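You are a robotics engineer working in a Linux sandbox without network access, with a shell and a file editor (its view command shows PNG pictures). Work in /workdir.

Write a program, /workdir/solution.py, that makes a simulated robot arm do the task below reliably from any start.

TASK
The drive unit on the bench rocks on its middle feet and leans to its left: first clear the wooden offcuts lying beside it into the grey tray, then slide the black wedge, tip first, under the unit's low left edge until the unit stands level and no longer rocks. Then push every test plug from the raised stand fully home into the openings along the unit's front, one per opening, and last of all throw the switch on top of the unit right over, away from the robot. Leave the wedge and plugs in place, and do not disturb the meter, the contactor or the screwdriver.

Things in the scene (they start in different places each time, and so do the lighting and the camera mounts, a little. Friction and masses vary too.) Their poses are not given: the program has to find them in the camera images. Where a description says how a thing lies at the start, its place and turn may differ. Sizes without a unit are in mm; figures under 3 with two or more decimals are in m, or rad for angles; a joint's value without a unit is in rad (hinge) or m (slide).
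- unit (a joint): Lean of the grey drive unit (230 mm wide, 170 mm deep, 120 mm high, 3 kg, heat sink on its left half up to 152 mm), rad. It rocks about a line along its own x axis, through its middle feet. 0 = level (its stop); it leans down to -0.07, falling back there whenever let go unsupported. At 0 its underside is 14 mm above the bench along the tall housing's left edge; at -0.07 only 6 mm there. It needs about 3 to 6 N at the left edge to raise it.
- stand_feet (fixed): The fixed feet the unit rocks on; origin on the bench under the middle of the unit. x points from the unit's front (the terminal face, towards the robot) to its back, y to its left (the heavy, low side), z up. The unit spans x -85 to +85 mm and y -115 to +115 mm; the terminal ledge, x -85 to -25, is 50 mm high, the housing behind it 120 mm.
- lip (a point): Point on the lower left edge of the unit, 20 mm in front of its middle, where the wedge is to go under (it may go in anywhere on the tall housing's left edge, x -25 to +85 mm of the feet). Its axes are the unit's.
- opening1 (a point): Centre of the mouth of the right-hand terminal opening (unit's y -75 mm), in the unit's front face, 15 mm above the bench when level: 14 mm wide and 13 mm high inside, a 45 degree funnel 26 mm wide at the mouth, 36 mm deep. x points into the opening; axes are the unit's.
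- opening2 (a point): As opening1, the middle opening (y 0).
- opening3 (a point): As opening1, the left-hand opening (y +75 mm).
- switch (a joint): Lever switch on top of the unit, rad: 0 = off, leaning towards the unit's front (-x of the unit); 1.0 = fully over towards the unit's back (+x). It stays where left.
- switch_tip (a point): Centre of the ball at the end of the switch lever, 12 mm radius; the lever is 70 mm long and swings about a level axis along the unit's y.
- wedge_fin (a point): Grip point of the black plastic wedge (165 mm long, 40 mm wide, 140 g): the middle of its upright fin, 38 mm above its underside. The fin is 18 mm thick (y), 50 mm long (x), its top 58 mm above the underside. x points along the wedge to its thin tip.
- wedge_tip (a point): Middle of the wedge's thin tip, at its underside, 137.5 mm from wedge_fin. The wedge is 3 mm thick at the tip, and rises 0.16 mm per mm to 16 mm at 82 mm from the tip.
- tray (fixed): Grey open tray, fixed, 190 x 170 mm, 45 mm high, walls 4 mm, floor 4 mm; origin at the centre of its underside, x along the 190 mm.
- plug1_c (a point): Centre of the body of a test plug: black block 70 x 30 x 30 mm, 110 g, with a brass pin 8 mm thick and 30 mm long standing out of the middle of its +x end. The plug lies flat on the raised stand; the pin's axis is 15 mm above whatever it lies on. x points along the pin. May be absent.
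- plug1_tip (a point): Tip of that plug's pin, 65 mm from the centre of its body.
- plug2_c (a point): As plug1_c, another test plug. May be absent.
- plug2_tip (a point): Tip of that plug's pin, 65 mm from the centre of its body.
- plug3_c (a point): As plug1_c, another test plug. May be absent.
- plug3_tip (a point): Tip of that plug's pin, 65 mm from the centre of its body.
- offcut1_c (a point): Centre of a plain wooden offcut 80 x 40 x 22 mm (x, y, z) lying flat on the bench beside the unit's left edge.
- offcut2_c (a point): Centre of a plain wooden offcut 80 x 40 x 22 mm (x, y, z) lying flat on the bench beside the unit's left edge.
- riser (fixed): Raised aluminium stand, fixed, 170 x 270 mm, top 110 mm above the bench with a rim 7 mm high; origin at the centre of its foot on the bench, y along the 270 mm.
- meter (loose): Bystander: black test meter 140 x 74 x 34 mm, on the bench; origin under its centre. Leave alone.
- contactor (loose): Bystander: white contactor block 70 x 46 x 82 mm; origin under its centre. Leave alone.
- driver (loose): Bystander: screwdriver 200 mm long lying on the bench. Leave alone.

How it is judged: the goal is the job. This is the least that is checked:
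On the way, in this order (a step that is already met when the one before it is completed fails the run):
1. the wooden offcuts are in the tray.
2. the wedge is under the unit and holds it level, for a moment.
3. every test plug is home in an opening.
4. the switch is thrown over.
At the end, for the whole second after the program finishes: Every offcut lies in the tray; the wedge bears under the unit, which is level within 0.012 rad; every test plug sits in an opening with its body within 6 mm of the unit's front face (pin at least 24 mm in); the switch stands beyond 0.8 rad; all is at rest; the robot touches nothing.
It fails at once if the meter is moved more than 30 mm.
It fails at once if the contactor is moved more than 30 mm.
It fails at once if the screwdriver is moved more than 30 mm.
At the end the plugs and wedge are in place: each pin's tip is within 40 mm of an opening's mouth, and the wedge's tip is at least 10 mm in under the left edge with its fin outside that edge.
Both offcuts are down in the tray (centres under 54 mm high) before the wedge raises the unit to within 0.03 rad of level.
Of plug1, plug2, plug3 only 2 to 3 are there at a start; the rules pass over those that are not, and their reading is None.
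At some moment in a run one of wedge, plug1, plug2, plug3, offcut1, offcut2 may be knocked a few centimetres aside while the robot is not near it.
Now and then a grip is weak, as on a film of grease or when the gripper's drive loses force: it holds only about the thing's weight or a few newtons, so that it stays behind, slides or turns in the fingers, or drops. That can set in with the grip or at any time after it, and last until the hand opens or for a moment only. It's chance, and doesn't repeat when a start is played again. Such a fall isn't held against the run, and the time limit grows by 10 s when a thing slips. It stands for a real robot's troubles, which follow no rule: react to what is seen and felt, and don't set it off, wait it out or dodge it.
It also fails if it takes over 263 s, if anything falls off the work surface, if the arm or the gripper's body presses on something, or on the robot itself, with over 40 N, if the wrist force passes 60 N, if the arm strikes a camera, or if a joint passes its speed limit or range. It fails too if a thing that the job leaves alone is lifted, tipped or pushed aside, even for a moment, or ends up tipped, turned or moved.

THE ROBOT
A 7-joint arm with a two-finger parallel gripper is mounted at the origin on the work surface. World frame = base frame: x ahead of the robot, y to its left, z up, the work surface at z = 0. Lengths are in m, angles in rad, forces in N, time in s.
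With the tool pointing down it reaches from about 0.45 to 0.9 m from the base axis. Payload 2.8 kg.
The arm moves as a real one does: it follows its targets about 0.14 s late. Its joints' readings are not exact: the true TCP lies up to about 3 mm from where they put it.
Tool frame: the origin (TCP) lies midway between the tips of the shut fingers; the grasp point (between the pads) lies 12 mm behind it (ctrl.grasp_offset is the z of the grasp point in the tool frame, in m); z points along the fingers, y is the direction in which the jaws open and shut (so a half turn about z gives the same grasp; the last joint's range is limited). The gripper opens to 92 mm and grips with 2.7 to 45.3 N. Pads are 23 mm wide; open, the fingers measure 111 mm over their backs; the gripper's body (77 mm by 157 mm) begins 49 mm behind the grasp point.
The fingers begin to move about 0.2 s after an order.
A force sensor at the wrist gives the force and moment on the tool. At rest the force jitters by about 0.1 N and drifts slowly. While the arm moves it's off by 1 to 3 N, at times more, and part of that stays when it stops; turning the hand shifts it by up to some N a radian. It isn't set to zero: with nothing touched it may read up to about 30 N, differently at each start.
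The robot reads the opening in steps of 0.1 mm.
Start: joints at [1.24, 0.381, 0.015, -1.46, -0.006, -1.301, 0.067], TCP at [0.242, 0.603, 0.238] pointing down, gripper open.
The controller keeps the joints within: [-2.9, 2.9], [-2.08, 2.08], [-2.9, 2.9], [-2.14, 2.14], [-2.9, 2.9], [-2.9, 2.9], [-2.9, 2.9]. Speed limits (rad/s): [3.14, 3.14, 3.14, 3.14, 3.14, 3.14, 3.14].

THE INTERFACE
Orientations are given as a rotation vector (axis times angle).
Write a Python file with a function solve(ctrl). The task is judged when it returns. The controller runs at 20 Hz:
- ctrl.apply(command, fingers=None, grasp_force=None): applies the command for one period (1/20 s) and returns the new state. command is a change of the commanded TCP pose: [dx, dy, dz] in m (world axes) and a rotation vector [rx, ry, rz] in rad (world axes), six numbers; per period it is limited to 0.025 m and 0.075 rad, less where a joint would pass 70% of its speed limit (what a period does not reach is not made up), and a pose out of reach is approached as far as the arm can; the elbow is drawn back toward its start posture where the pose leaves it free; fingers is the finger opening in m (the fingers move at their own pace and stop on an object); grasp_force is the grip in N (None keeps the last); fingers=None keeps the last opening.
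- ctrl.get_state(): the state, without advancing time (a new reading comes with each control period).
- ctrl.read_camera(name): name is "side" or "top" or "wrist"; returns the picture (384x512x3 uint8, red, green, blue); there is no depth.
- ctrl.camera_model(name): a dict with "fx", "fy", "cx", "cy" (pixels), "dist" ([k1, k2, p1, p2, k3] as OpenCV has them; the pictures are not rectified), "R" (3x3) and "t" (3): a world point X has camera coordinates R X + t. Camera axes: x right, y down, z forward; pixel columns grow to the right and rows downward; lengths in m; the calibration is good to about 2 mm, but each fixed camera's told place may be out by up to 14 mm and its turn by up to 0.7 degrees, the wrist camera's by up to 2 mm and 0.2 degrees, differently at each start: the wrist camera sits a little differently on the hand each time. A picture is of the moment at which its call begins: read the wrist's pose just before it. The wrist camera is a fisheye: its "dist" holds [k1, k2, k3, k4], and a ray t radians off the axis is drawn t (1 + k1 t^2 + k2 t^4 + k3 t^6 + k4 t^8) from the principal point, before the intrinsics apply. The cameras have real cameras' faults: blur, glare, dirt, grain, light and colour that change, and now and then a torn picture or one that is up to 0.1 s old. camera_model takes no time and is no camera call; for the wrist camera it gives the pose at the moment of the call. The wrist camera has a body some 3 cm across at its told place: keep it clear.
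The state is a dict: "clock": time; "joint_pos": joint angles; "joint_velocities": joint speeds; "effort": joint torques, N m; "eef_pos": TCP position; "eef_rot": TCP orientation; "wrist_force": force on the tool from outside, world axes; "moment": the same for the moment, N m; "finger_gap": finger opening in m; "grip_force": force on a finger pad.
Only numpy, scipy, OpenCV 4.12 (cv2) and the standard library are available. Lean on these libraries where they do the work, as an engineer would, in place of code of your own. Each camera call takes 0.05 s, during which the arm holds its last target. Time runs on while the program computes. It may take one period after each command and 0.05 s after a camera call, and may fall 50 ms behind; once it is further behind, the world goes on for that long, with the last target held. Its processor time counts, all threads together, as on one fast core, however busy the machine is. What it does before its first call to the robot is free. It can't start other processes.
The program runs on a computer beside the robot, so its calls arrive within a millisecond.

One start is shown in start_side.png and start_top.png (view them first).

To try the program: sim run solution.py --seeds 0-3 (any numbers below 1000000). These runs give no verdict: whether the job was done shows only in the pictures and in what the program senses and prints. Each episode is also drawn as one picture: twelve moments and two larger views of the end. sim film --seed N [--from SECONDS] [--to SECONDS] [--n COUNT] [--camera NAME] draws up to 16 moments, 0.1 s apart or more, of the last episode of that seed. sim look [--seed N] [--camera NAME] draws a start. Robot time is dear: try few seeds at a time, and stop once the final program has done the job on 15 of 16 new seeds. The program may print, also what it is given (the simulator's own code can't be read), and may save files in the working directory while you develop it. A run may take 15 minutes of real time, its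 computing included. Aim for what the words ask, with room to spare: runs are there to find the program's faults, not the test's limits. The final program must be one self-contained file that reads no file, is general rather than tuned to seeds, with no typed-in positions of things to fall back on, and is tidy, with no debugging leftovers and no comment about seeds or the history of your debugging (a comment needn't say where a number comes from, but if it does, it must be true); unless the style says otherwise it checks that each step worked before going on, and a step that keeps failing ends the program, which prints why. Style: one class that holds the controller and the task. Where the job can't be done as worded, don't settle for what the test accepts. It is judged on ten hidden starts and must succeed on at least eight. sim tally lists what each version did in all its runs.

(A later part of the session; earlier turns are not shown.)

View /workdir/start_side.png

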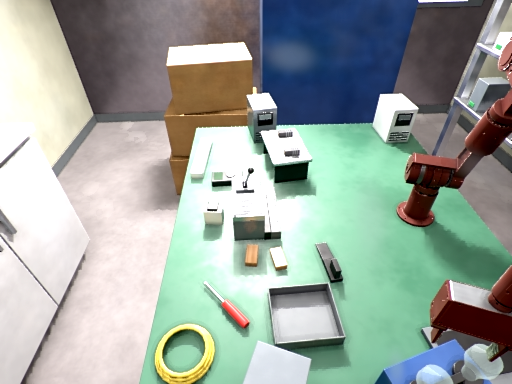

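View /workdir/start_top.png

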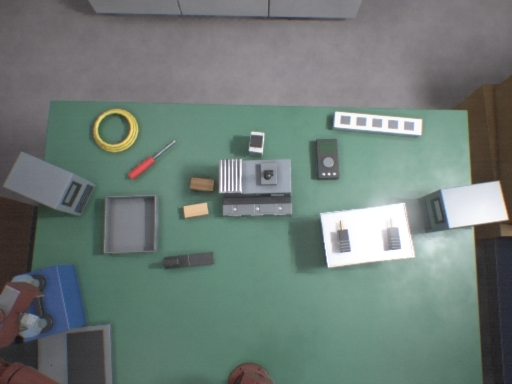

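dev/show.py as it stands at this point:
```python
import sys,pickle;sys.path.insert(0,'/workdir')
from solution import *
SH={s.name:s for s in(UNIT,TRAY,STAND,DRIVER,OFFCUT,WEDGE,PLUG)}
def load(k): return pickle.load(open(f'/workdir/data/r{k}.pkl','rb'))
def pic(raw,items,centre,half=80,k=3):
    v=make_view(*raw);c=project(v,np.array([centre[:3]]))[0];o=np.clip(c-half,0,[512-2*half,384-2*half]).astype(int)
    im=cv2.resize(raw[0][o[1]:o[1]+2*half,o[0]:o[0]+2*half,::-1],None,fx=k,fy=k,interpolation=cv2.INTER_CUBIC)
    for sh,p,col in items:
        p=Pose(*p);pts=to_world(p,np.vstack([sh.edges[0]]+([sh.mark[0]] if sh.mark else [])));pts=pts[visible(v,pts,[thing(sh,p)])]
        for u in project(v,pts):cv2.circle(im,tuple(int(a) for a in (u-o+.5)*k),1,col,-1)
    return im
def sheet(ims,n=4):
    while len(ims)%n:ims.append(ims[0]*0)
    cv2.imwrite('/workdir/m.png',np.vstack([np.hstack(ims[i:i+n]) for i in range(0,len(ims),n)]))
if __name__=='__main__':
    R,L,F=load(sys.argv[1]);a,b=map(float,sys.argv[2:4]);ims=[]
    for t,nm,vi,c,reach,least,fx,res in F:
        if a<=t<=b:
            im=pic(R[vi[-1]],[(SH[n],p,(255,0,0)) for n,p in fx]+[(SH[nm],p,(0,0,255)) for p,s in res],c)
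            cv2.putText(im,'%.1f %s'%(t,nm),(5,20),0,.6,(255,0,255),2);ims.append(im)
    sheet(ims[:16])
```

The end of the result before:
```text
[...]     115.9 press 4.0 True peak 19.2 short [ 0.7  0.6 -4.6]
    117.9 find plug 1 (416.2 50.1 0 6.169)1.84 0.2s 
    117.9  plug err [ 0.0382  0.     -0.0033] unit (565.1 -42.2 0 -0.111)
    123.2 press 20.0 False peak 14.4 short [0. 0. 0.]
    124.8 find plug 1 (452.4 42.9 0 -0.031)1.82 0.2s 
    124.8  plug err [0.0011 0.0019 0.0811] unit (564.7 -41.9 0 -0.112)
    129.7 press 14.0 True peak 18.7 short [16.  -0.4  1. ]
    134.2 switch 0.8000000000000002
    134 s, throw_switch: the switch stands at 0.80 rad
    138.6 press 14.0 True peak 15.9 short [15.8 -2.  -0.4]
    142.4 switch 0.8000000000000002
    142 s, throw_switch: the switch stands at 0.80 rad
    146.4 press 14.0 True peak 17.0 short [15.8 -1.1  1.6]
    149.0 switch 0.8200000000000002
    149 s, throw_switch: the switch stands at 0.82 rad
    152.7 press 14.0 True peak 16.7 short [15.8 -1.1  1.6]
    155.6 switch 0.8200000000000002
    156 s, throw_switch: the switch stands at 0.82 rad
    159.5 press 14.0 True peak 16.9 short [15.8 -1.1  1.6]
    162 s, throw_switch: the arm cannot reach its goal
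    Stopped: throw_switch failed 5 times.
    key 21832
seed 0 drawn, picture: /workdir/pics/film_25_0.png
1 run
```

```bash
cd /workdir; python3 dev/show.py 21832 45 130
cat > dev/log.py <<'E'
from show import *
np.set_printoptions(precision=1,suppress=True,linewidth=170)
R,L,F=load(sys.argv[1])
for a in sys.argv[2:]:
    a,b,st=a.split(':');print()
    for l in L[(L[:,0]>float(a))&(L[:,0]<float(b))][::int(st)]:print('%.2f'%l[0],l[1:4]*1e3,l[5:8]*1e3,l[8:11],'%.1f'%(l[11]*1e3),np.array2string(l[12:],precision=2))
E
python3 dev/log.py 21832 36.5:40.5:4 57.5:61.2:3 80:80.8:1 86:87.8:2 100:102:2 121.5:123.3:2 128:129.8:2
```

View /workdir/m.png

View /workdir/pics/film_25_0.png

```text

36.51 [609.5 149.4   6. ] [609.8 149.5   6. ] [ 1.5  4.2 -6.7] 39.8 [ 0.31  0.57 -0.   -1.72 -0.   -0.85 -1.34]
36.71 [609.5 149.4  21. ] [609.2 149.4   6.6] [ 1.9  4.3 -8.3] 39.8 [ 0.31  0.57 -0.   -1.72  0.   -0.85 -1.34]
36.91 [609.5 149.4  37. ] [608.3 149.   23.9] [ 1.8  4.2 -7.8] 39.8 [ 0.31  0.55 -0.   -1.72  0.   -0.88 -1.34]
37.11 [609.5 149.4  78.7] [608.2 149.1  51.8] [ 1.2  3.5 -7.5] 39.8 [ 0.31  0.51 -0.   -1.7   0.   -0.94 -1.34]
37.31 [604.3 156.8  88. ] [609.6 149.8  84.1] [ 1.8  3.4 -6.6] 39.8 [ 0.31  0.47 -0.01 -1.68  0.   -0.99 -1.34]
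37.51 [573.2 200.3  88. ] [596.9 170.   88.9] [ 2.1  2.5 -8.1] 39.8 [ 0.35  0.45 -0.01 -1.7   0.   -0.99 -1.27]
37.71 [532.5 257.2  88. ] [560.9 222.   89.1] [ 2.2  3.8 -7.3] 39.8 [ 0.45  0.42 -0.01 -1.74  0.   -0.97 -1.11]
37.91 [491.8 314.2  88. ] [520.1 279.   89.3] [ 1.7  3.3 -6.3] 39.8 [ 0.57  0.4  -0.01 -1.77  0.   -0.96 -0.92]
38.11 [454.7 366.1  88. ] [478.5 336.7  89.3] [ 1.6  4.1 -6.5] 39.8 [ 0.68  0.39 -0.   -1.79  0.   -0.96 -0.72]
38.31 [440.  386.7  88. ] [447.2 378.4  89.2] [ 1.4  5.3 -7.4] 39.8 [ 0.77  0.39  0.   -1.79 -0.   -0.96 -0.58]
38.51 [440.  386.7  58. ] [440.  388.4  83. ] [ 1.7  4.  -5.9] 39.8 [ 0.79  0.4   0.   -1.79 -0.   -0.95 -0.54]
38.71 [440.  386.7  26. ] [440.5 389.2  44.9] [ 2.3  4.1 -8.3] 39.8 [ 0.79  0.45  0.   -1.81 -0.   -0.87 -0.54]
38.91 [440.  386.7  26. ] [440.3 386.6  27.9] [ 2.   4.2 -7.4] 39.8 [ 0.79  0.47  0.   -1.82 -0.   -0.85 -0.54]
39.11 [440.  386.7  26. ] [441.4 385.5  26.8] [ 2.   4.4 -7.4] 39.8 [ 0.79  0.48 -0.   -1.82 -0.   -0.84 -0.54]
39.31 [440.  386.7  26. ] [438.8 387.7  25.4] [ 1.9  4.3 -7.5] 39.8 [ 0.79  0.48 -0.   -1.82  0.   -0.84 -0.54]
39.51 [440.  386.7  26. ] [437.2 389.2  25.1] [ 1.7  4.6 -7.4] 39.8 [ 0.8   0.48 -0.   -1.82  0.   -0.84 -0.54]
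39.71 [440.  386.7  26. ] [439.2 386.5  25.2] [ 2.3  4.3 -7.4] 39.8 [ 0.8   0.48 -0.01 -1.82  0.   -0.84 -0.55]
39.91 [440.  386.7  26. ] [441.2 383.6  25.3] [ 2.1  4.4 -7.1] 39.8 [ 0.79  0.48 -0.01 -1.82  0.01 -0.84 -0.55]
40.11 [440.  386.7  26. ] [441.7 384.1  25.7] [ 2.   3.9 -7.5] 39.8 [ 0.79  0.48 -0.01 -1.82  0.01 -0.84 -0.55]
40.31 [440.  386.7  26. ] [440.  388.1  26.5] [ 2.   4.6 -7.5] 39.8 [ 0.8   0.48 -0.01 -1.82  0.01 -0.84 -0.55]

57.52 [603.  201.2  26. ] [602.9 208.1  25.2] [ 2.2  4.4 -7.9] 17.9 [ 0.5   0.59 -0.15 -1.66  0.1  -0.9  -1.13]
57.67 [602.2 193.8  26. ] [602.2 200.2  25.2] [ 1.1  4.3 -8.7] 17.9 [ 0.49  0.58 -0.14 -1.67  0.1  -0.9  -1.14]
57.83 [601.4 186.3  26. ] [601.3 192.8  25.2] [ 1.6  4.3 -8.3] 17.9 [ 0.48  0.58 -0.13 -1.68  0.09 -0.89 -1.15]
57.98 [600.6 178.9  26. ] [600.6 185.5  25.3] [ 1.8  4.9 -9.3] 17.9 [ 0.46  0.57 -0.13 -1.69  0.09 -0.89 -1.16]
58.12 [599.8 171.4  26. ] [599.8 182.3  25.8] [ 2.4  9.2 -8.6] 17.9 [ 0.45  0.57 -0.12 -1.69  0.09 -0.89 -1.17]
58.27 [599.3 167.7  26. ] [598.8 173.9  25.4] [ 1.8  8.2 -9. ] 17.9 [ 0.44  0.56 -0.12 -1.7   0.08 -0.88 -1.17]
58.42 [598.8 163.2  26. ] [598.4 168.4  25.3] [ 2.2  8.1 -9.1] 17.9 [ 0.43  0.56 -0.12 -1.71  0.08 -0.88 -1.18]
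58.58 [598.3 158.7  26. ] [597.9 163.2  25.3] [ 2.1  7.9 -9.4] 17.9 [ 0.42  0.55 -0.11 -1.71  0.08 -0.88 -1.18]
58.73 [597.7 154.3  26. ] [597.4 158.4  25.2] [ 1.8  7.8 -9.7] 17.9 [ 0.41  0.55 -0.11 -1.72  0.07 -0.88 -1.19]
58.88 [597.2 149.8  26. ] [596.9 153.8  25.2] [  2.3   7.7 -10. ] 17.9 [ 0.4   0.55 -0.1  -1.72  0.07 -0.88 -1.19]
59.02 [596.7 145.3  26. ] [596.3 149.3  25.2] [ 1.9  7.4 -9.9] 17.9 [ 0.39  0.54 -0.1  -1.73  0.07 -0.87 -1.19]
59.17 [596.3 142.1  26. ] [595.8 144.9  25.3] [  2.1   7.4 -10.1] 17.9 [ 0.38  0.54 -0.1  -1.73  0.06 -0.87 -1.2 ]
59.33 [596.  139.9  26. ] [595.5 141.9  25.3] [  2.2   7.2 -10.5] 17.9 [ 0.37  0.54 -0.09 -1.74  0.06 -0.87 -1.2 ]
59.48 [595.8 137.6  26. ] [595.2 139.9  25.3] [  2.2   7.  -10.7] 17.9 [ 0.37  0.54 -0.09 -1.74  0.06 -0.87 -1.2 ]
59.62 [595.5 135.4  26. ] [594.9 137.7  25.3] [  2.1   7.  -10.8] 17.9 [ 0.36  0.53 -0.09 -1.74  0.06 -0.87 -1.2 ]
59.77 [595.2 133.2  26. ] [594.7 135.5  25.3] [  2.1   7.4 -11.2] 17.9 [ 0.36  0.53 -0.08 -1.74  0.06 -0.87 -1.21]
59.92 [595.  130.9  26. ] [594.7 135.4  25.4] [  3.3  10.2 -11.8] 17.9 [ 0.35  0.53 -0.08 -1.75  0.05 -0.87 -1.21]
60.08 [594.7 128.7  26. ] [594.5 135.4  25.4] [  4.   12.1 -12.4] 17.9 [ 0.35  0.53 -0.08 -1.75  0.05 -0.86 -1.21]
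60.23 [594.4 126.5  26. ] [594.5 135.3  25.5] [  5.   14.3 -13. ] 17.9 [ 0.34  0.53 -0.07 -1.75  0.05 -0.86 -1.21]
60.38 [594.2 124.2  26. ] [594.5 135.3  25.5] [  5.8  16.3 -13.7] 17.9 [ 0.34  0.53 -0.07 -1.75  0.05 -0.86 -1.21]
60.52 [593.9 122.2  26. ] [594.4 135.3  25.5] [  6.6  18.2 -14.3] 17.9 [ 0.34  0.52 -0.06 -1.75  0.05 -0.86 -1.22]
60.67 [593.9 122.2  26. ] [594.3 135.2  25.6] [  6.8  18.6 -14.6] 17.9 [ 0.33  0.52 -0.06 -1.75  0.05 -0.86 -1.22]
60.83 [593.9 122.2  26. ] [594.  135.2  25.5] [  6.3  18.5 -14.3] 17.9 [ 0.33  0.52 -0.06 -1.76  0.05 -0.86 -1.22]
60.98 [593.9 122.2  26. ] [594.  135.2  25.5] [  6.4  18.5 -14.3] 17.9 [ 0.33  0.52 -0.06 -1.76  0.05 -0.86 -1.22]
61.12 [593.9 122.2  26. ] [594.2 125.6  26.6] [ 3.5 10.9 -9.5] 29.2 [ 0.32  0.52 -0.06 -1.76  0.04 -0.86 -1.22]

80.01 [408.2 -25.7  11.5] [407.7 -25.   14.8] [ 3.7  2.7 -8.1] 29.9 [ 0.67  0.42 -0.71 -2.13  0.42 -0.72 -0.2 ]
80.06 [408.2 -25.7  10. ] [407.6 -25.1  13.2] [ 3.8  2.5 -7.9] 29.9 [ 0.67  0.43 -0.71 -2.13  0.43 -0.72 -0.21]
80.11 [408.2 -25.7   9. ] [407.6 -25.1  11.7] [ 3.8  2.6 -8. ] 29.9 [ 0.67  0.44 -0.71 -2.13  0.43 -0.72 -0.21]
80.16 [408.2 -25.7   8. ] [407.5 -25.1  10.3] [ 3.5  2.5 -8.2] 29.9 [ 0.67  0.44 -0.72 -2.13  0.44 -0.72 -0.22]
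80.21 [408.2 -25.7   7. ] [407.5 -25.    9.1] [ 3.5  2.8 -7.8] 29.9 [ 0.67  0.44 -0.72 -2.13  0.44 -0.72 -0.22]
80.26 [408.2 -25.7   6. ] [407.5 -25.    8.2] [ 3.5  2.7 -7.7] 29.9 [ 0.67  0.45 -0.72 -2.13  0.45 -0.71 -0.22]
80.31 [408.2 -25.7   5. ] [407.6 -25.2   7.3] [ 3.7  3.1 -7.6] 29.9 [ 0.67  0.45 -0.71 -2.13  0.45 -0.71 -0.23]
80.36 [408.2 -25.7   4. ] [407.6 -25.4   6.4] [ 3.7  2.5 -7.7] 29.9 [ 0.67  0.45 -0.71 -2.13  0.45 -0.71 -0.23]
80.41 [408.2 -25.7   3. ] [407.6 -25.4   5.7] [2.7 4.  7.3] 29.9 [ 0.67  0.45 -0.71 -2.13  0.45 -0.71 -0.23]
80.46 [407.5 -25.4   6.2] [407.6 -25.4   5.6] [-1.7  6.3 17.8] 29.9 [ 0.67  0.45 -0.71 -2.13  0.45 -0.71 -0.23]
80.51 [407.5 -25.4   6.2] [407.6 -25.4   5.6] [-0.4  5.2 14.1] 29.9 [ 0.67  0.45 -0.71 -2.13  0.45 -0.71 -0.23]
80.56 [407.5 -25.4   6.2] [407.6 -25.4   5.7] [1.4 4.  8.6] 29.9 [ 0.67  0.45 -0.71 -2.13  0.45 -0.71 -0.23]
80.61 [407.5 -25.4   6.2] [407.6 -25.4   5.7] [2.3 3.5 5.6] 29.9 [ 0.67  0.45 -0.71 -2.13  0.45 -0.71 -0.23]
80.66 [407.5 -25.4   6.2] [407.6 -25.4   5.7] [2.9 3.2 4.2] 29.9 [ 0.67  0.45 -0.71 -2.13  0.45 -0.71 -0.23]
80.71 [407.5 -25.4   6.2] [407.6 -25.4   5.7] [3.  3.1 3.9] 29.9 [ 0.67  0.45 -0.71 -2.13  0.45 -0.71 -0.23]
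80.76 [407.5 -25.4   6.2] [407.6 -25.4   5.7] [3.  3.1 3.8] 29.9 [ 0.67  0.45 -0.71 -2.13  0.45 -0.71 -0.23]

86.02 [380.8 -22.5   8. ] [376.  -21.2   7.4] [ 3.5  2.6 -7.1] 10.0 [ 0.74  0.5  -0.79 -2.13  0.49 -0.83 -0.26]
86.12 [383.8 -22.8   8. ] [379.1 -21.3   7.4] [ 3.2  2.8 -7.7] 10.0 [ 0.73  0.5  -0.79 -2.13  0.49 -0.82 -0.27]
86.22 [386.7 -23.2   8. ] [382.2 -21.7   7.4] [ 3.5  3.1 -7.2] 10.0 [ 0.73  0.5  -0.79 -2.12  0.49 -0.81 -0.27]
86.32 [389.7 -23.5   8. ] [385.2 -22.2   7.4] [ 3.7  2.6 -7.3] 10.0 [ 0.73  0.5  -0.79 -2.12  0.5  -0.8  -0.27]
86.42 [392.7 -23.8   8. ] [388.2 -22.7   7.4] [ 3.3  2.9 -6.7] 10.0 [ 0.73  0.49 -0.79 -2.12  0.5  -0.79 -0.27]
86.52 [394.4 -24.    8. ] [391.2 -23.1   7.4] [ 3.5  2.8 -6.9] 10.0 [ 0.73  0.49 -0.79 -2.12  0.5  -0.78 -0.27]
86.62 [395.5 -24.2   8. ] [393.2 -23.4   7.4] [ 3.5  2.9 -6.9] 10.0 [ 0.73  0.49 -0.79 -2.12  0.5  -0.78 -0.28]
86.72 [396.7 -24.3   8. ] [393.3 -23.2   7.5] [ 3.3  2.5 -7.1] 10.0 [ 0.73  0.49 -0.79 -2.12  0.5  -0.78 -0.28]
86.82 [397.9 -24.4   8. ] [393.6 -23.2   7.4] [-1.5  3.2 -4.6] 10.0 [ 0.73  0.49 -0.79 -2.12  0.51 -0.77 -0.28]
86.92 [399.1 -24.6   8. ] [393.8 -23.2   7.4] [-5.2  3.5 -2.9] 10.0 [ 0.73  0.49 -0.79 -2.12  0.51 -0.77 -0.28]
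87.02 [400.3 -24.7   8. ] [393.9 -23.3   7.3] [-6.8  2.6 -1.7] 10.0 [ 0.73  0.49 -0.79 -2.13  0.5  -0.77 -0.28]
87.12 [401.5 -24.8   8. ] [394.  -23.3   7.2] [-8.8  4.2  1.2] 10.0 [ 0.73  0.49 -0.79 -2.13  0.5  -0.77 -0.28]
87.22 [402.7 -25.    8. ] [394.1 -23.4   7. ] [-10.7   4.6   2. ] 10.0 [ 0.73  0.49 -0.79 -2.13  0.51 -0.77 -0.28]
87.32 [403.9 -25.1   8. ] [394.2 -23.4   6.8] [-12.3   4.9   2.6] 10.0 [ 0.73  0.49 -0.79 -2.13  0.51 -0.76 -0.28]
87.42 [393.8 -23.3   6.6] [394.3 -23.4   6.6] [-13.    5.1   3. ] 10.0 [ 0.73  0.49 -0.79 -2.13  0.51 -0.76 -0.28]
87.52 [393.8 -23.3   6.6] [393.9 -23.1   6.4] [-0.7  2.1 -4.8] 10.0 [ 0.73  0.49 -0.79 -2.13  0.51 -0.77 -0.28]
87.62 [391.3 -23.    6.6] [393.5 -22.7   6.5] [ 2.3  2.6 -7.1] 10.0 [ 0.73  0.49 -0.78 -2.12  0.51 -0.77 -0.28]
87.72 [388.8 -22.8   9.6] [393.3 -22.3   6.5] [ 3.4  3.  -7. ] 10.0 [ 0.73  0.5  -0.79 -2.12  0.51 -0.78 -0.28]

100.03 [392.5 -21.9   8. ] [387.9 -23.    7.9] [ 3.7  2.8 -6.9] 10.0 [ 0.76  0.52 -0.83 -2.12  0.54 -0.81 -0.3 ]
100.12 [394.  -22.1   8. ] [390.3 -23.1   7.5] [ 3.8  2.7 -7.2] 10.0 [ 0.76  0.52 -0.83 -2.12  0.54 -0.8  -0.31]
100.22 [395.2 -22.3   8. ] [392.  -23.1   7.4] [ 3.6  2.8 -6.9] 10.0 [ 0.76  0.52 -0.83 -2.12  0.55 -0.79 -0.31]
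100.33 [396.4 -22.4   8. ] [393.3 -23.    7.5] [ 3.6  2.4 -7.2] 10.0 [ 0.76  0.52 -0.83 -2.12  0.55 -0.79 -0.31]
100.42 [397.5 -22.5   8. ] [393.4 -22.5   7.7] [ 3.3  2.6 -7. ] 10.0 [ 0.76  0.52 -0.83 -2.12  0.55 -0.79 -0.31]
100.53 [398.7 -22.7   8. ] [393.7 -22.5   7.7] [-1.   3.1 -6.1] 10.0 [ 0.76  0.52 -0.83 -2.12  0.55 -0.79 -0.31]
100.62 [399.9 -22.8   8. ] [393.9 -22.6   7.6] [-4.   3.5 -3.2] 10.0 [ 0.76  0.52 -0.83 -2.12  0.55 -0.78 -0.31]
100.72 [401.1 -22.9   8. ] [394.  -22.8   7.6] [-5.3  3.4 -3. ] 10.0 [ 0.76  0.52 -0.83 -2.12  0.55 -0.78 -0.31]
100.83 [402.3 -23.1   8. ] [394.1 -22.8   7.5] [-7.3  3.9 -0.3] 10.1 [ 0.76  0.52 -0.83 -2.12  0.55 -0.78 -0.31]
100.92 [403.5 -23.2   8. ] [394.2 -22.8   7.3] [-9.3  4.3  1.4] 10.0 [ 0.76  0.52 -0.83 -2.12  0.55 -0.78 -0.31]
101.03 [404.7 -23.3   8. ] [394.3 -22.8   7.1] [-10.9   4.3   1.9] 10.0 [ 0.76  0.52 -0.83 -2.12  0.55 -0.78 -0.31]
101.12 [404.9 -23.4   8. ] [394.4 -22.9   6.9] [-12.1   4.7   3. ] 10.0 [ 0.76  0.52 -0.83 -2.12  0.55 -0.77 -0.31]
101.22 [404.9 -23.4   8. ] [394.4 -22.9   6.8] [-12.8   4.9   3.9] 10.0 [ 0.76  0.52 -0.83 -2.12  0.55 -0.77 -0.32]
101.33 [404.9 -23.4   8. ] [394.4 -22.9   6.8] [-12.9   4.9   3.8] 10.0 [ 0.76  0.52 -0.83 -2.12  0.55 -0.77 -0.32]
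101.42 [399.9 -22.8   8. ] [394.4 -22.9   6.8] [-12.8   4.8   3.9] 10.0 [ 0.76  0.52 -0.83 -2.12  0.55 -0.77 -0.32]
101.53 [399.9 -22.8  17. ] [394.2 -23.    7. ] [-3.2  2.6 -7.3] 10.0 [ 0.76  0.52 -0.83 -2.12  0.55 -0.77 -0.31]
101.62 [399.9 -22.8  29. ] [394.6 -22.7  13.1] [ 0.5  2.6 -8.1] 10.0 [ 0.78  0.5  -0.84 -2.12  0.54 -0.78 -0.3 ]
101.72 [394.4 -22.7  12.6] [395.  -21.5  19.3] [ 0.3  3.  -5.8] 10.1 [ 0.79  0.49 -0.86 -2.12  0.54 -0.79 -0.29]
101.83 [394.4 -22.7  12.6] [394.6 -22.9  15.7] [ 1.8  2.6 -7.4] 10.0 [ 0.78  0.51 -0.85 -2.12  0.54 -0.79 -0.3 ]
101.92 [394.4 -22.7  20.6] [394.3 -23.6  14.6] [ 2.3  3.1 -7.2] 10.0 [ 0.78  0.51 -0.85 -2.12  0.54 -0.8  -0.31]

121.51 [389.9  53.2   8. ] [386.4  54.6   7.8] [ 3.4  2.9 -6.6] 10.0 [ 0.9   0.47 -0.75 -2.13  0.46 -0.78 -0.04]
121.61 [392.9  52.8   8. ] [389.4  54.3   7.9] [ 3.4  2.8 -6.9] 10.0 [ 0.9   0.47 -0.75 -2.13  0.46 -0.77 -0.05]
121.71 [395.9  52.5   8. ] [392.4  53.9   7.9] [ 3.4  2.9 -7.2] 10.0 [ 0.9   0.47 -0.75 -2.13  0.47 -0.76 -0.05]
121.81 [398.9  52.2   8. ] [395.2  53.6   7.9] [ 3.4  2.9 -7.1] 10.0 [ 0.89  0.47 -0.75 -2.13  0.47 -0.76 -0.05]
121.91 [401.8  51.8   8. ] [397.1  53.5   7.9] [ 2.3  2.7 -7. ] 10.0 [ 0.89  0.47 -0.75 -2.13  0.47 -0.75 -0.06]
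122.01 [403.6  51.6   8. ] [400.5  53.1   7.9] [ 3.3  2.4 -7.2] 10.0 [ 0.89  0.47 -0.75 -2.13  0.47 -0.74 -0.06]
122.11 [404.8  51.5   8. ] [402.8  52.8   7.9] [ 3.7  2.5 -7. ] 10.0 [ 0.89  0.47 -0.75 -2.13  0.48 -0.73 -0.06]
122.21 [406.   51.4   8. ] [404.4  52.6   7.9] [ 3.6  2.9 -6.9] 10.0 [ 0.88  0.47 -0.74 -2.13  0.48 -0.73 -0.07]
122.31 [407.2  51.2   8. ] [405.7  52.5   7.9] [ 3.4  2.6 -6.8] 10.0 [ 0.88  0.47 -0.74 -2.13  0.48 -0.72 -0.07]
122.41 [408.3  51.1   8. ] [407.   52.4   8.1] [ 3.6  2.6 -7.2] 10.0 [ 0.88  0.47 -0.74 -2.12  0.48 -0.72 -0.07]
122.51 [409.5  51.    8. ] [408.2  52.6   8.4] [ 2.   3.  -6.4] 10.0 [ 0.88  0.47 -0.74 -2.12  0.48 -0.72 -0.07]
122.61 [410.7  50.8   8. ] [408.3  52.9   8.2] [-0.3  2.5 -5. ] 10.1 [ 0.88  0.47 -0.74 -2.12  0.48 -0.72 -0.07]
122.71 [411.9  50.7   8. ] [408.3  52.8   7.8] [-2.9  3.9 -3.2] 10.0 [ 0.88  0.47 -0.74 -2.12  0.48 -0.73 -0.07]
122.81 [413.1  50.6   8. ] [408.3  52.8   7.4] [-5.1  4.2 -2.2] 10.0 [ 0.87  0.47 -0.74 -2.12  0.48 -0.73 -0.07]
122.91 [413.9  50.5   8. ] [408.3  52.7   7. ] [-6.9  4.6 -1.1] 10.0 [ 0.87  0.47 -0.74 -2.12  0.48 -0.73 -0.08]
123.01 [413.9  50.5   8. ] [408.2  52.6   6.8] [-7.8  5.   0. ] 10.0 [ 0.87  0.47 -0.74 -2.12  0.48 -0.73 -0.08]
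123.11 [413.9  50.5   8. ] [408.2  52.6   6.7] [-8.3  5.   0.4] 10.0 [ 0.87  0.47 -0.74 -2.12  0.48 -0.73 -0.08]
123.21 [411.4  50.8   8. ] [408.2  52.6   6.7] [-8.4  4.8  0.3] 10.0 [ 0.87  0.47 -0.74 -2.12  0.48 -0.73 -0.08]

128.01 [558.5 -86.4 187.5] [552.7 -87.  187.2] [ 2.4  3.7 -6. ] 6.0 [ 0.32  0.36 -0.5  -1.68  0.19 -1.15 -0.11]
128.11 [562.5 -86.9 187.5] [556.9 -87.  187. ] [ 2.4  3.6 -5.9] 6.0 [ 0.31  0.36 -0.49 -1.67  0.18 -1.15 -0.11]
128.21 [566.5 -87.3 187.5] [561.2 -87.  187. ] [ 2.3  2.8 -6. ] 6.0 [ 0.29  0.36 -0.47 -1.66  0.18 -1.16 -0.11]
128.31 [570.4 -87.8 187.5] [565.3 -87.5 187. ] [ 2.6  3.1 -6.3] 6.0 [ 0.28  0.37 -0.45 -1.65  0.17 -1.16 -0.1 ]
128.41 [574.4 -88.2 187.5] [569.4 -88.1 187. ] [ 2.9  3.2 -6.2] 6.0 [ 0.26  0.37 -0.44 -1.65  0.17 -1.16 -0.1 ]
128.51 [578.4 -88.7 187.5] [573.4 -88.7 187. ] [ 2.5  3.7 -6.2] 6.0 [ 0.25  0.37 -0.42 -1.64  0.16 -1.16 -0.1 ]
128.61 [582.4 -89.1 187.5] [577.3 -89.4 187. ] [ 3.2  3.8 -6.2] 6.0 [ 0.24  0.38 -0.4  -1.63  0.16 -1.16 -0.09]
128.71 [586.3 -89.6 187.5] [581.3 -90.  186.9] [ 3.   3.2 -6.3] 6.0 [ 0.22  0.38 -0.39 -1.62  0.15 -1.16 -0.09]
128.81 [590.3 -90.  187.5] [585.2 -90.5 186.9] [ 2.8  3.4 -6.5] 6.0 [ 0.21  0.39 -0.37 -1.62  0.15 -1.17 -0.08]
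128.91 [594.3 -90.5 187.5] [589.1 -91.  186.8] [ 3.   3.4 -6.8] 6.0 [ 0.2   0.39 -0.36 -1.61  0.15 -1.17 -0.08]
129.01 [598.3 -90.9 187.5] [592.9 -91.5 186.6] [ 2.8  3.  -7.4] 6.0 [ 0.18  0.39 -0.35 -1.6   0.14 -1.17 -0.08]
129.11 [602.2 -91.4 187.5] [596.8 -92.2 186.6] [ 2.8  3.3 -7.2] 6.0 [ 0.17  0.4  -0.33 -1.59  0.14 -1.17 -0.07]
129.21 [606.2 -91.8 187.5] [600.8 -92.7 186.8] [ 2.9  3.2 -6.8] 6.0 [ 0.16  0.4  -0.32 -1.58  0.13 -1.18 -0.07]
129.31 [610.  -92.2 187.5] [604.9 -93.  186.9] [ 3.   3.4 -7. ] 6.0 [ 0.15  0.41 -0.31 -1.57  0.13 -1.18 -0.07]
129.41 [611.5 -92.4 187.5] [606.2 -93.1 186.7] [-5.6  5.4 -2.4] 6.0 [ 0.14  0.41 -0.3  -1.57  0.13 -1.19 -0.07]
129.51 [612.9 -92.6 187.5] [606.3 -93.2 186.6] [-10.4   6.3   0.3] 6.0 [ 0.13  0.41 -0.29 -1.57  0.12 -1.19 -0.06]
129.61 [605.9 -93.2 186.6] [606.3 -93.1 186.5] [-9.3  6.7  0.6] 6.0 [ 0.12  0.41 -0.28 -1.57  0.12 -1.19 -0.06]
129.71 [605.9 -93.2 186.6] [606.2 -93.2 186.5] [-4.3  5.8 -2.3] 6.0 [ 0.12  0.4  -0.27 -1.57  0.11 -1.19 -0.06]
```

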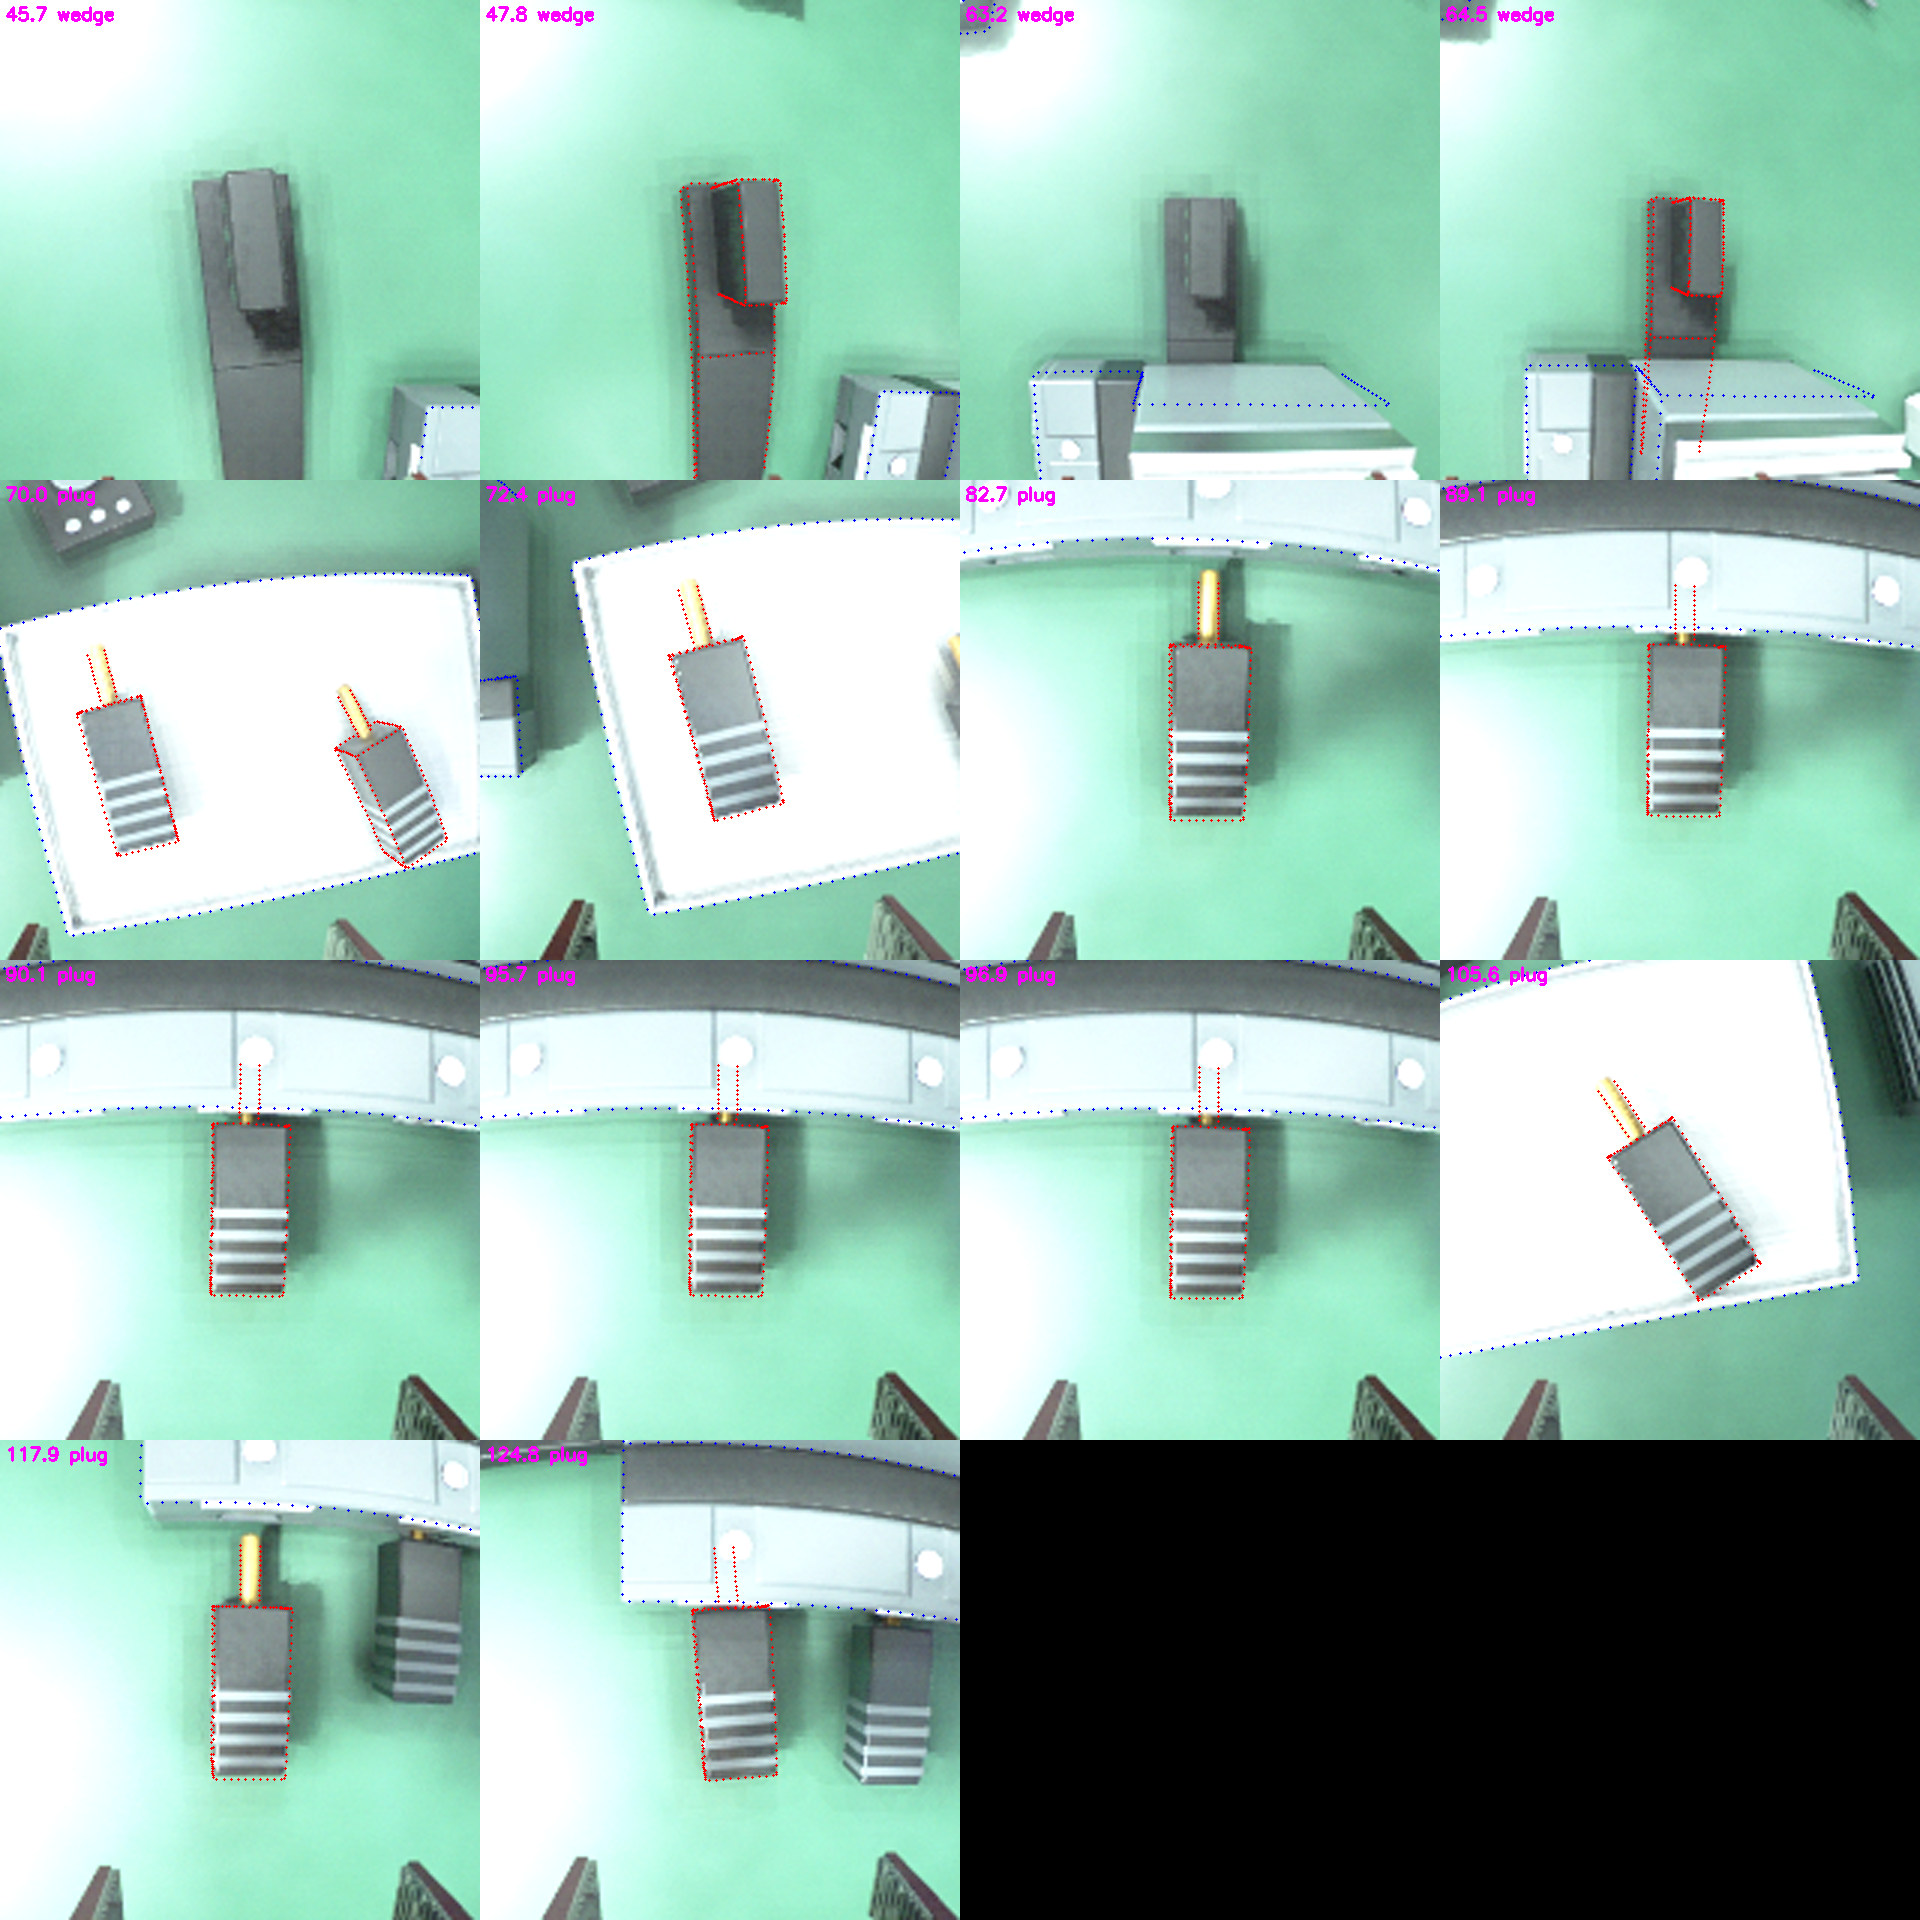

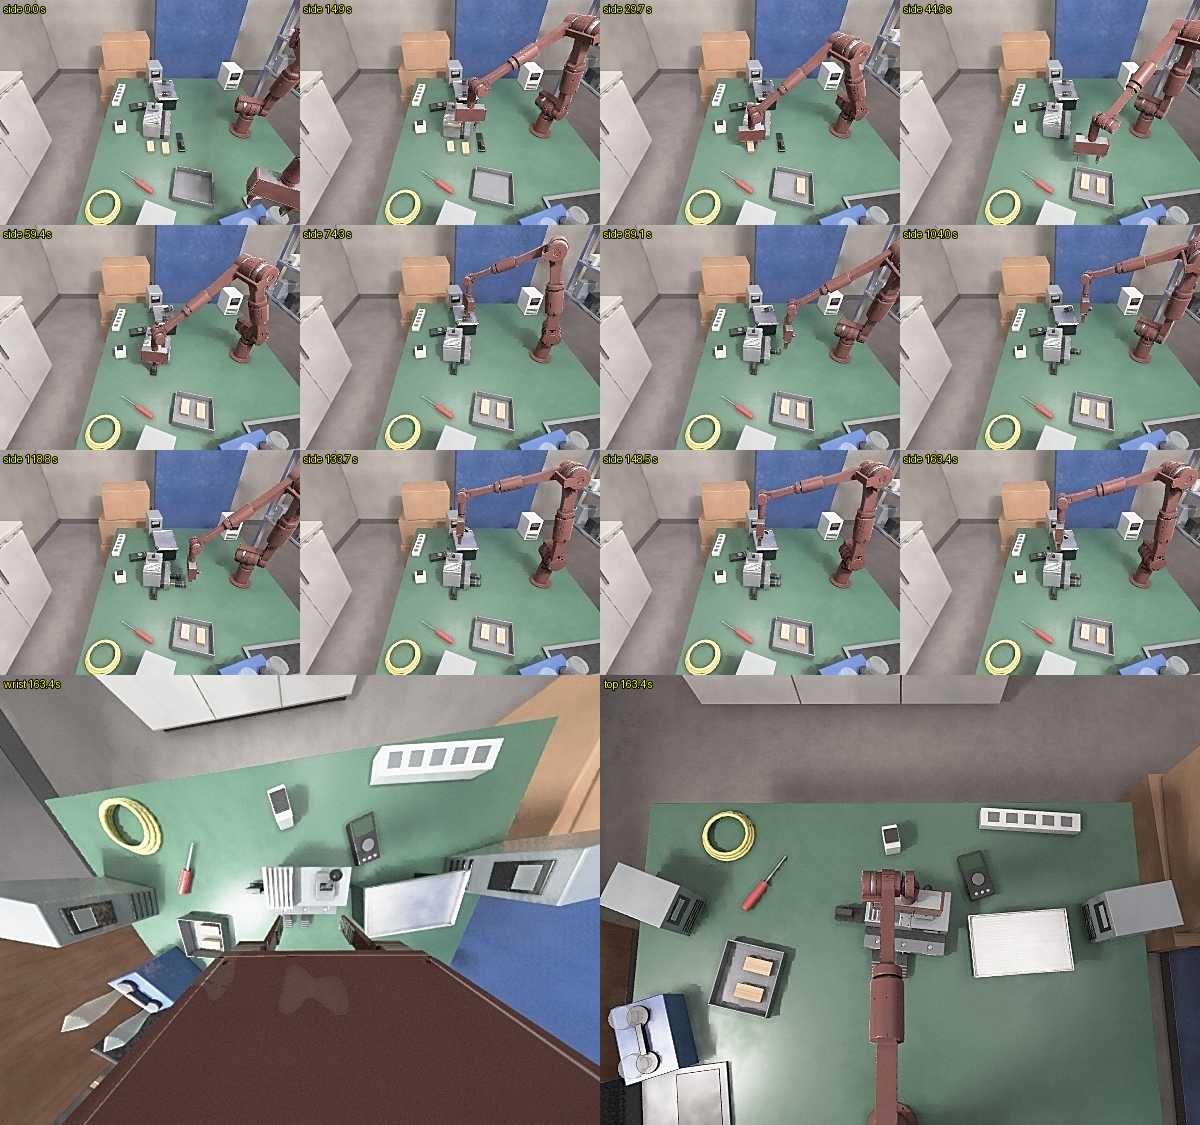

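```bash
cd /workdir; cat solution.py > devrun.py; cat >> devrun.py <<'E'

import pickle
def solve(ctrl):
    j=DriveUnitJob(ctrl); R=[]
    j.settle=lambda: j.wait(.6)
    j.survey(); U=j.unit.pose; print(U)
    global hand_rotation
    base=hand_rotation; T=[0.]
    hand_rotation=lambda h: Rotation.from_euler('y',-T[0])*base(h)
    def shot():
        j.wait(.6); m=ctrl.camera_model('wrist'); R.append((np.mean([ctrl.read_camera('wrist') for _ in range(5)],0).astype(np.uint8),m,(j.state['eef_pos'],Rotation.from_rotvec(j.state['eef_rot']).as_matrix(),.09))); print(to_local(U,-m['R'].T@m['t']),j.state['joint_pos'])
    j.travel(offset(U,-.14,-.02,.06)); 
    for t in np.linspace(0,.5,30): T[0]=t; j.tick()
    shot()
    j.move(offset(U,-.14,-.02,.03),.05)
    for t in np.linspace(.5,.8,30): T[0]=t; j.tick()
    shot()
    j.move(offset(U,-.115,-.02,.02),.03)
    for t in np.linspace(.8,.95,30): T[0]=t; j.tick()
    shot()
    pickle.dump((R,tuple(U)),open('data/face.pkl','wb'))
E
sim run devrun.py --seeds 2
python3 - <<'E'
import sys;sys.path.insert(0,'/workdir/dev')
from show import *
R,U=pickle.load(open('/workdir/data/face.pkl','rb'));U=Pose(*U)
sheet([pic(r,[],to_world(U,[-.085,0,.015]),75,6) for r in R]+[pic(R[-1],[],to_world(U,[-.085,0,.015]),30,15)],2)
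E
```

View /workdir/m.png

```text
seed 2: stopped at 17.80 s: the force at the wrist passed 60 N (17.8 s, 3.83 s of it while the program computed)
  peaks (forces smoothed over 0.04 s; joint_speed as a share of its limit): {'wrist_N': 61.98, 'joint_speed': 0.7}
  printed:
    Pose(x=np.float64(0.634790975861962), y=np.float64(-0.04252473280479288), z=0.0, yaw=np.float64(-0.1022567345621351), pitch=0.0, lean=-0.07)
    [-0.13203145 -0.02861433  0.21562154] [ 0.96005454  0.80444549 -1.29327778 -2.13561785  1.44689401 -0.77693299
     -1.07061322]
seed 2 drawn, picture: /workdir/pics/film_26_2.png
1 run
Traceback (most recent call last):
  File "<stdin>", line 3, in <module>
FileNotFoundError: [Errno 2] No such file or directory: '/workdir/data/face.pkl'
```

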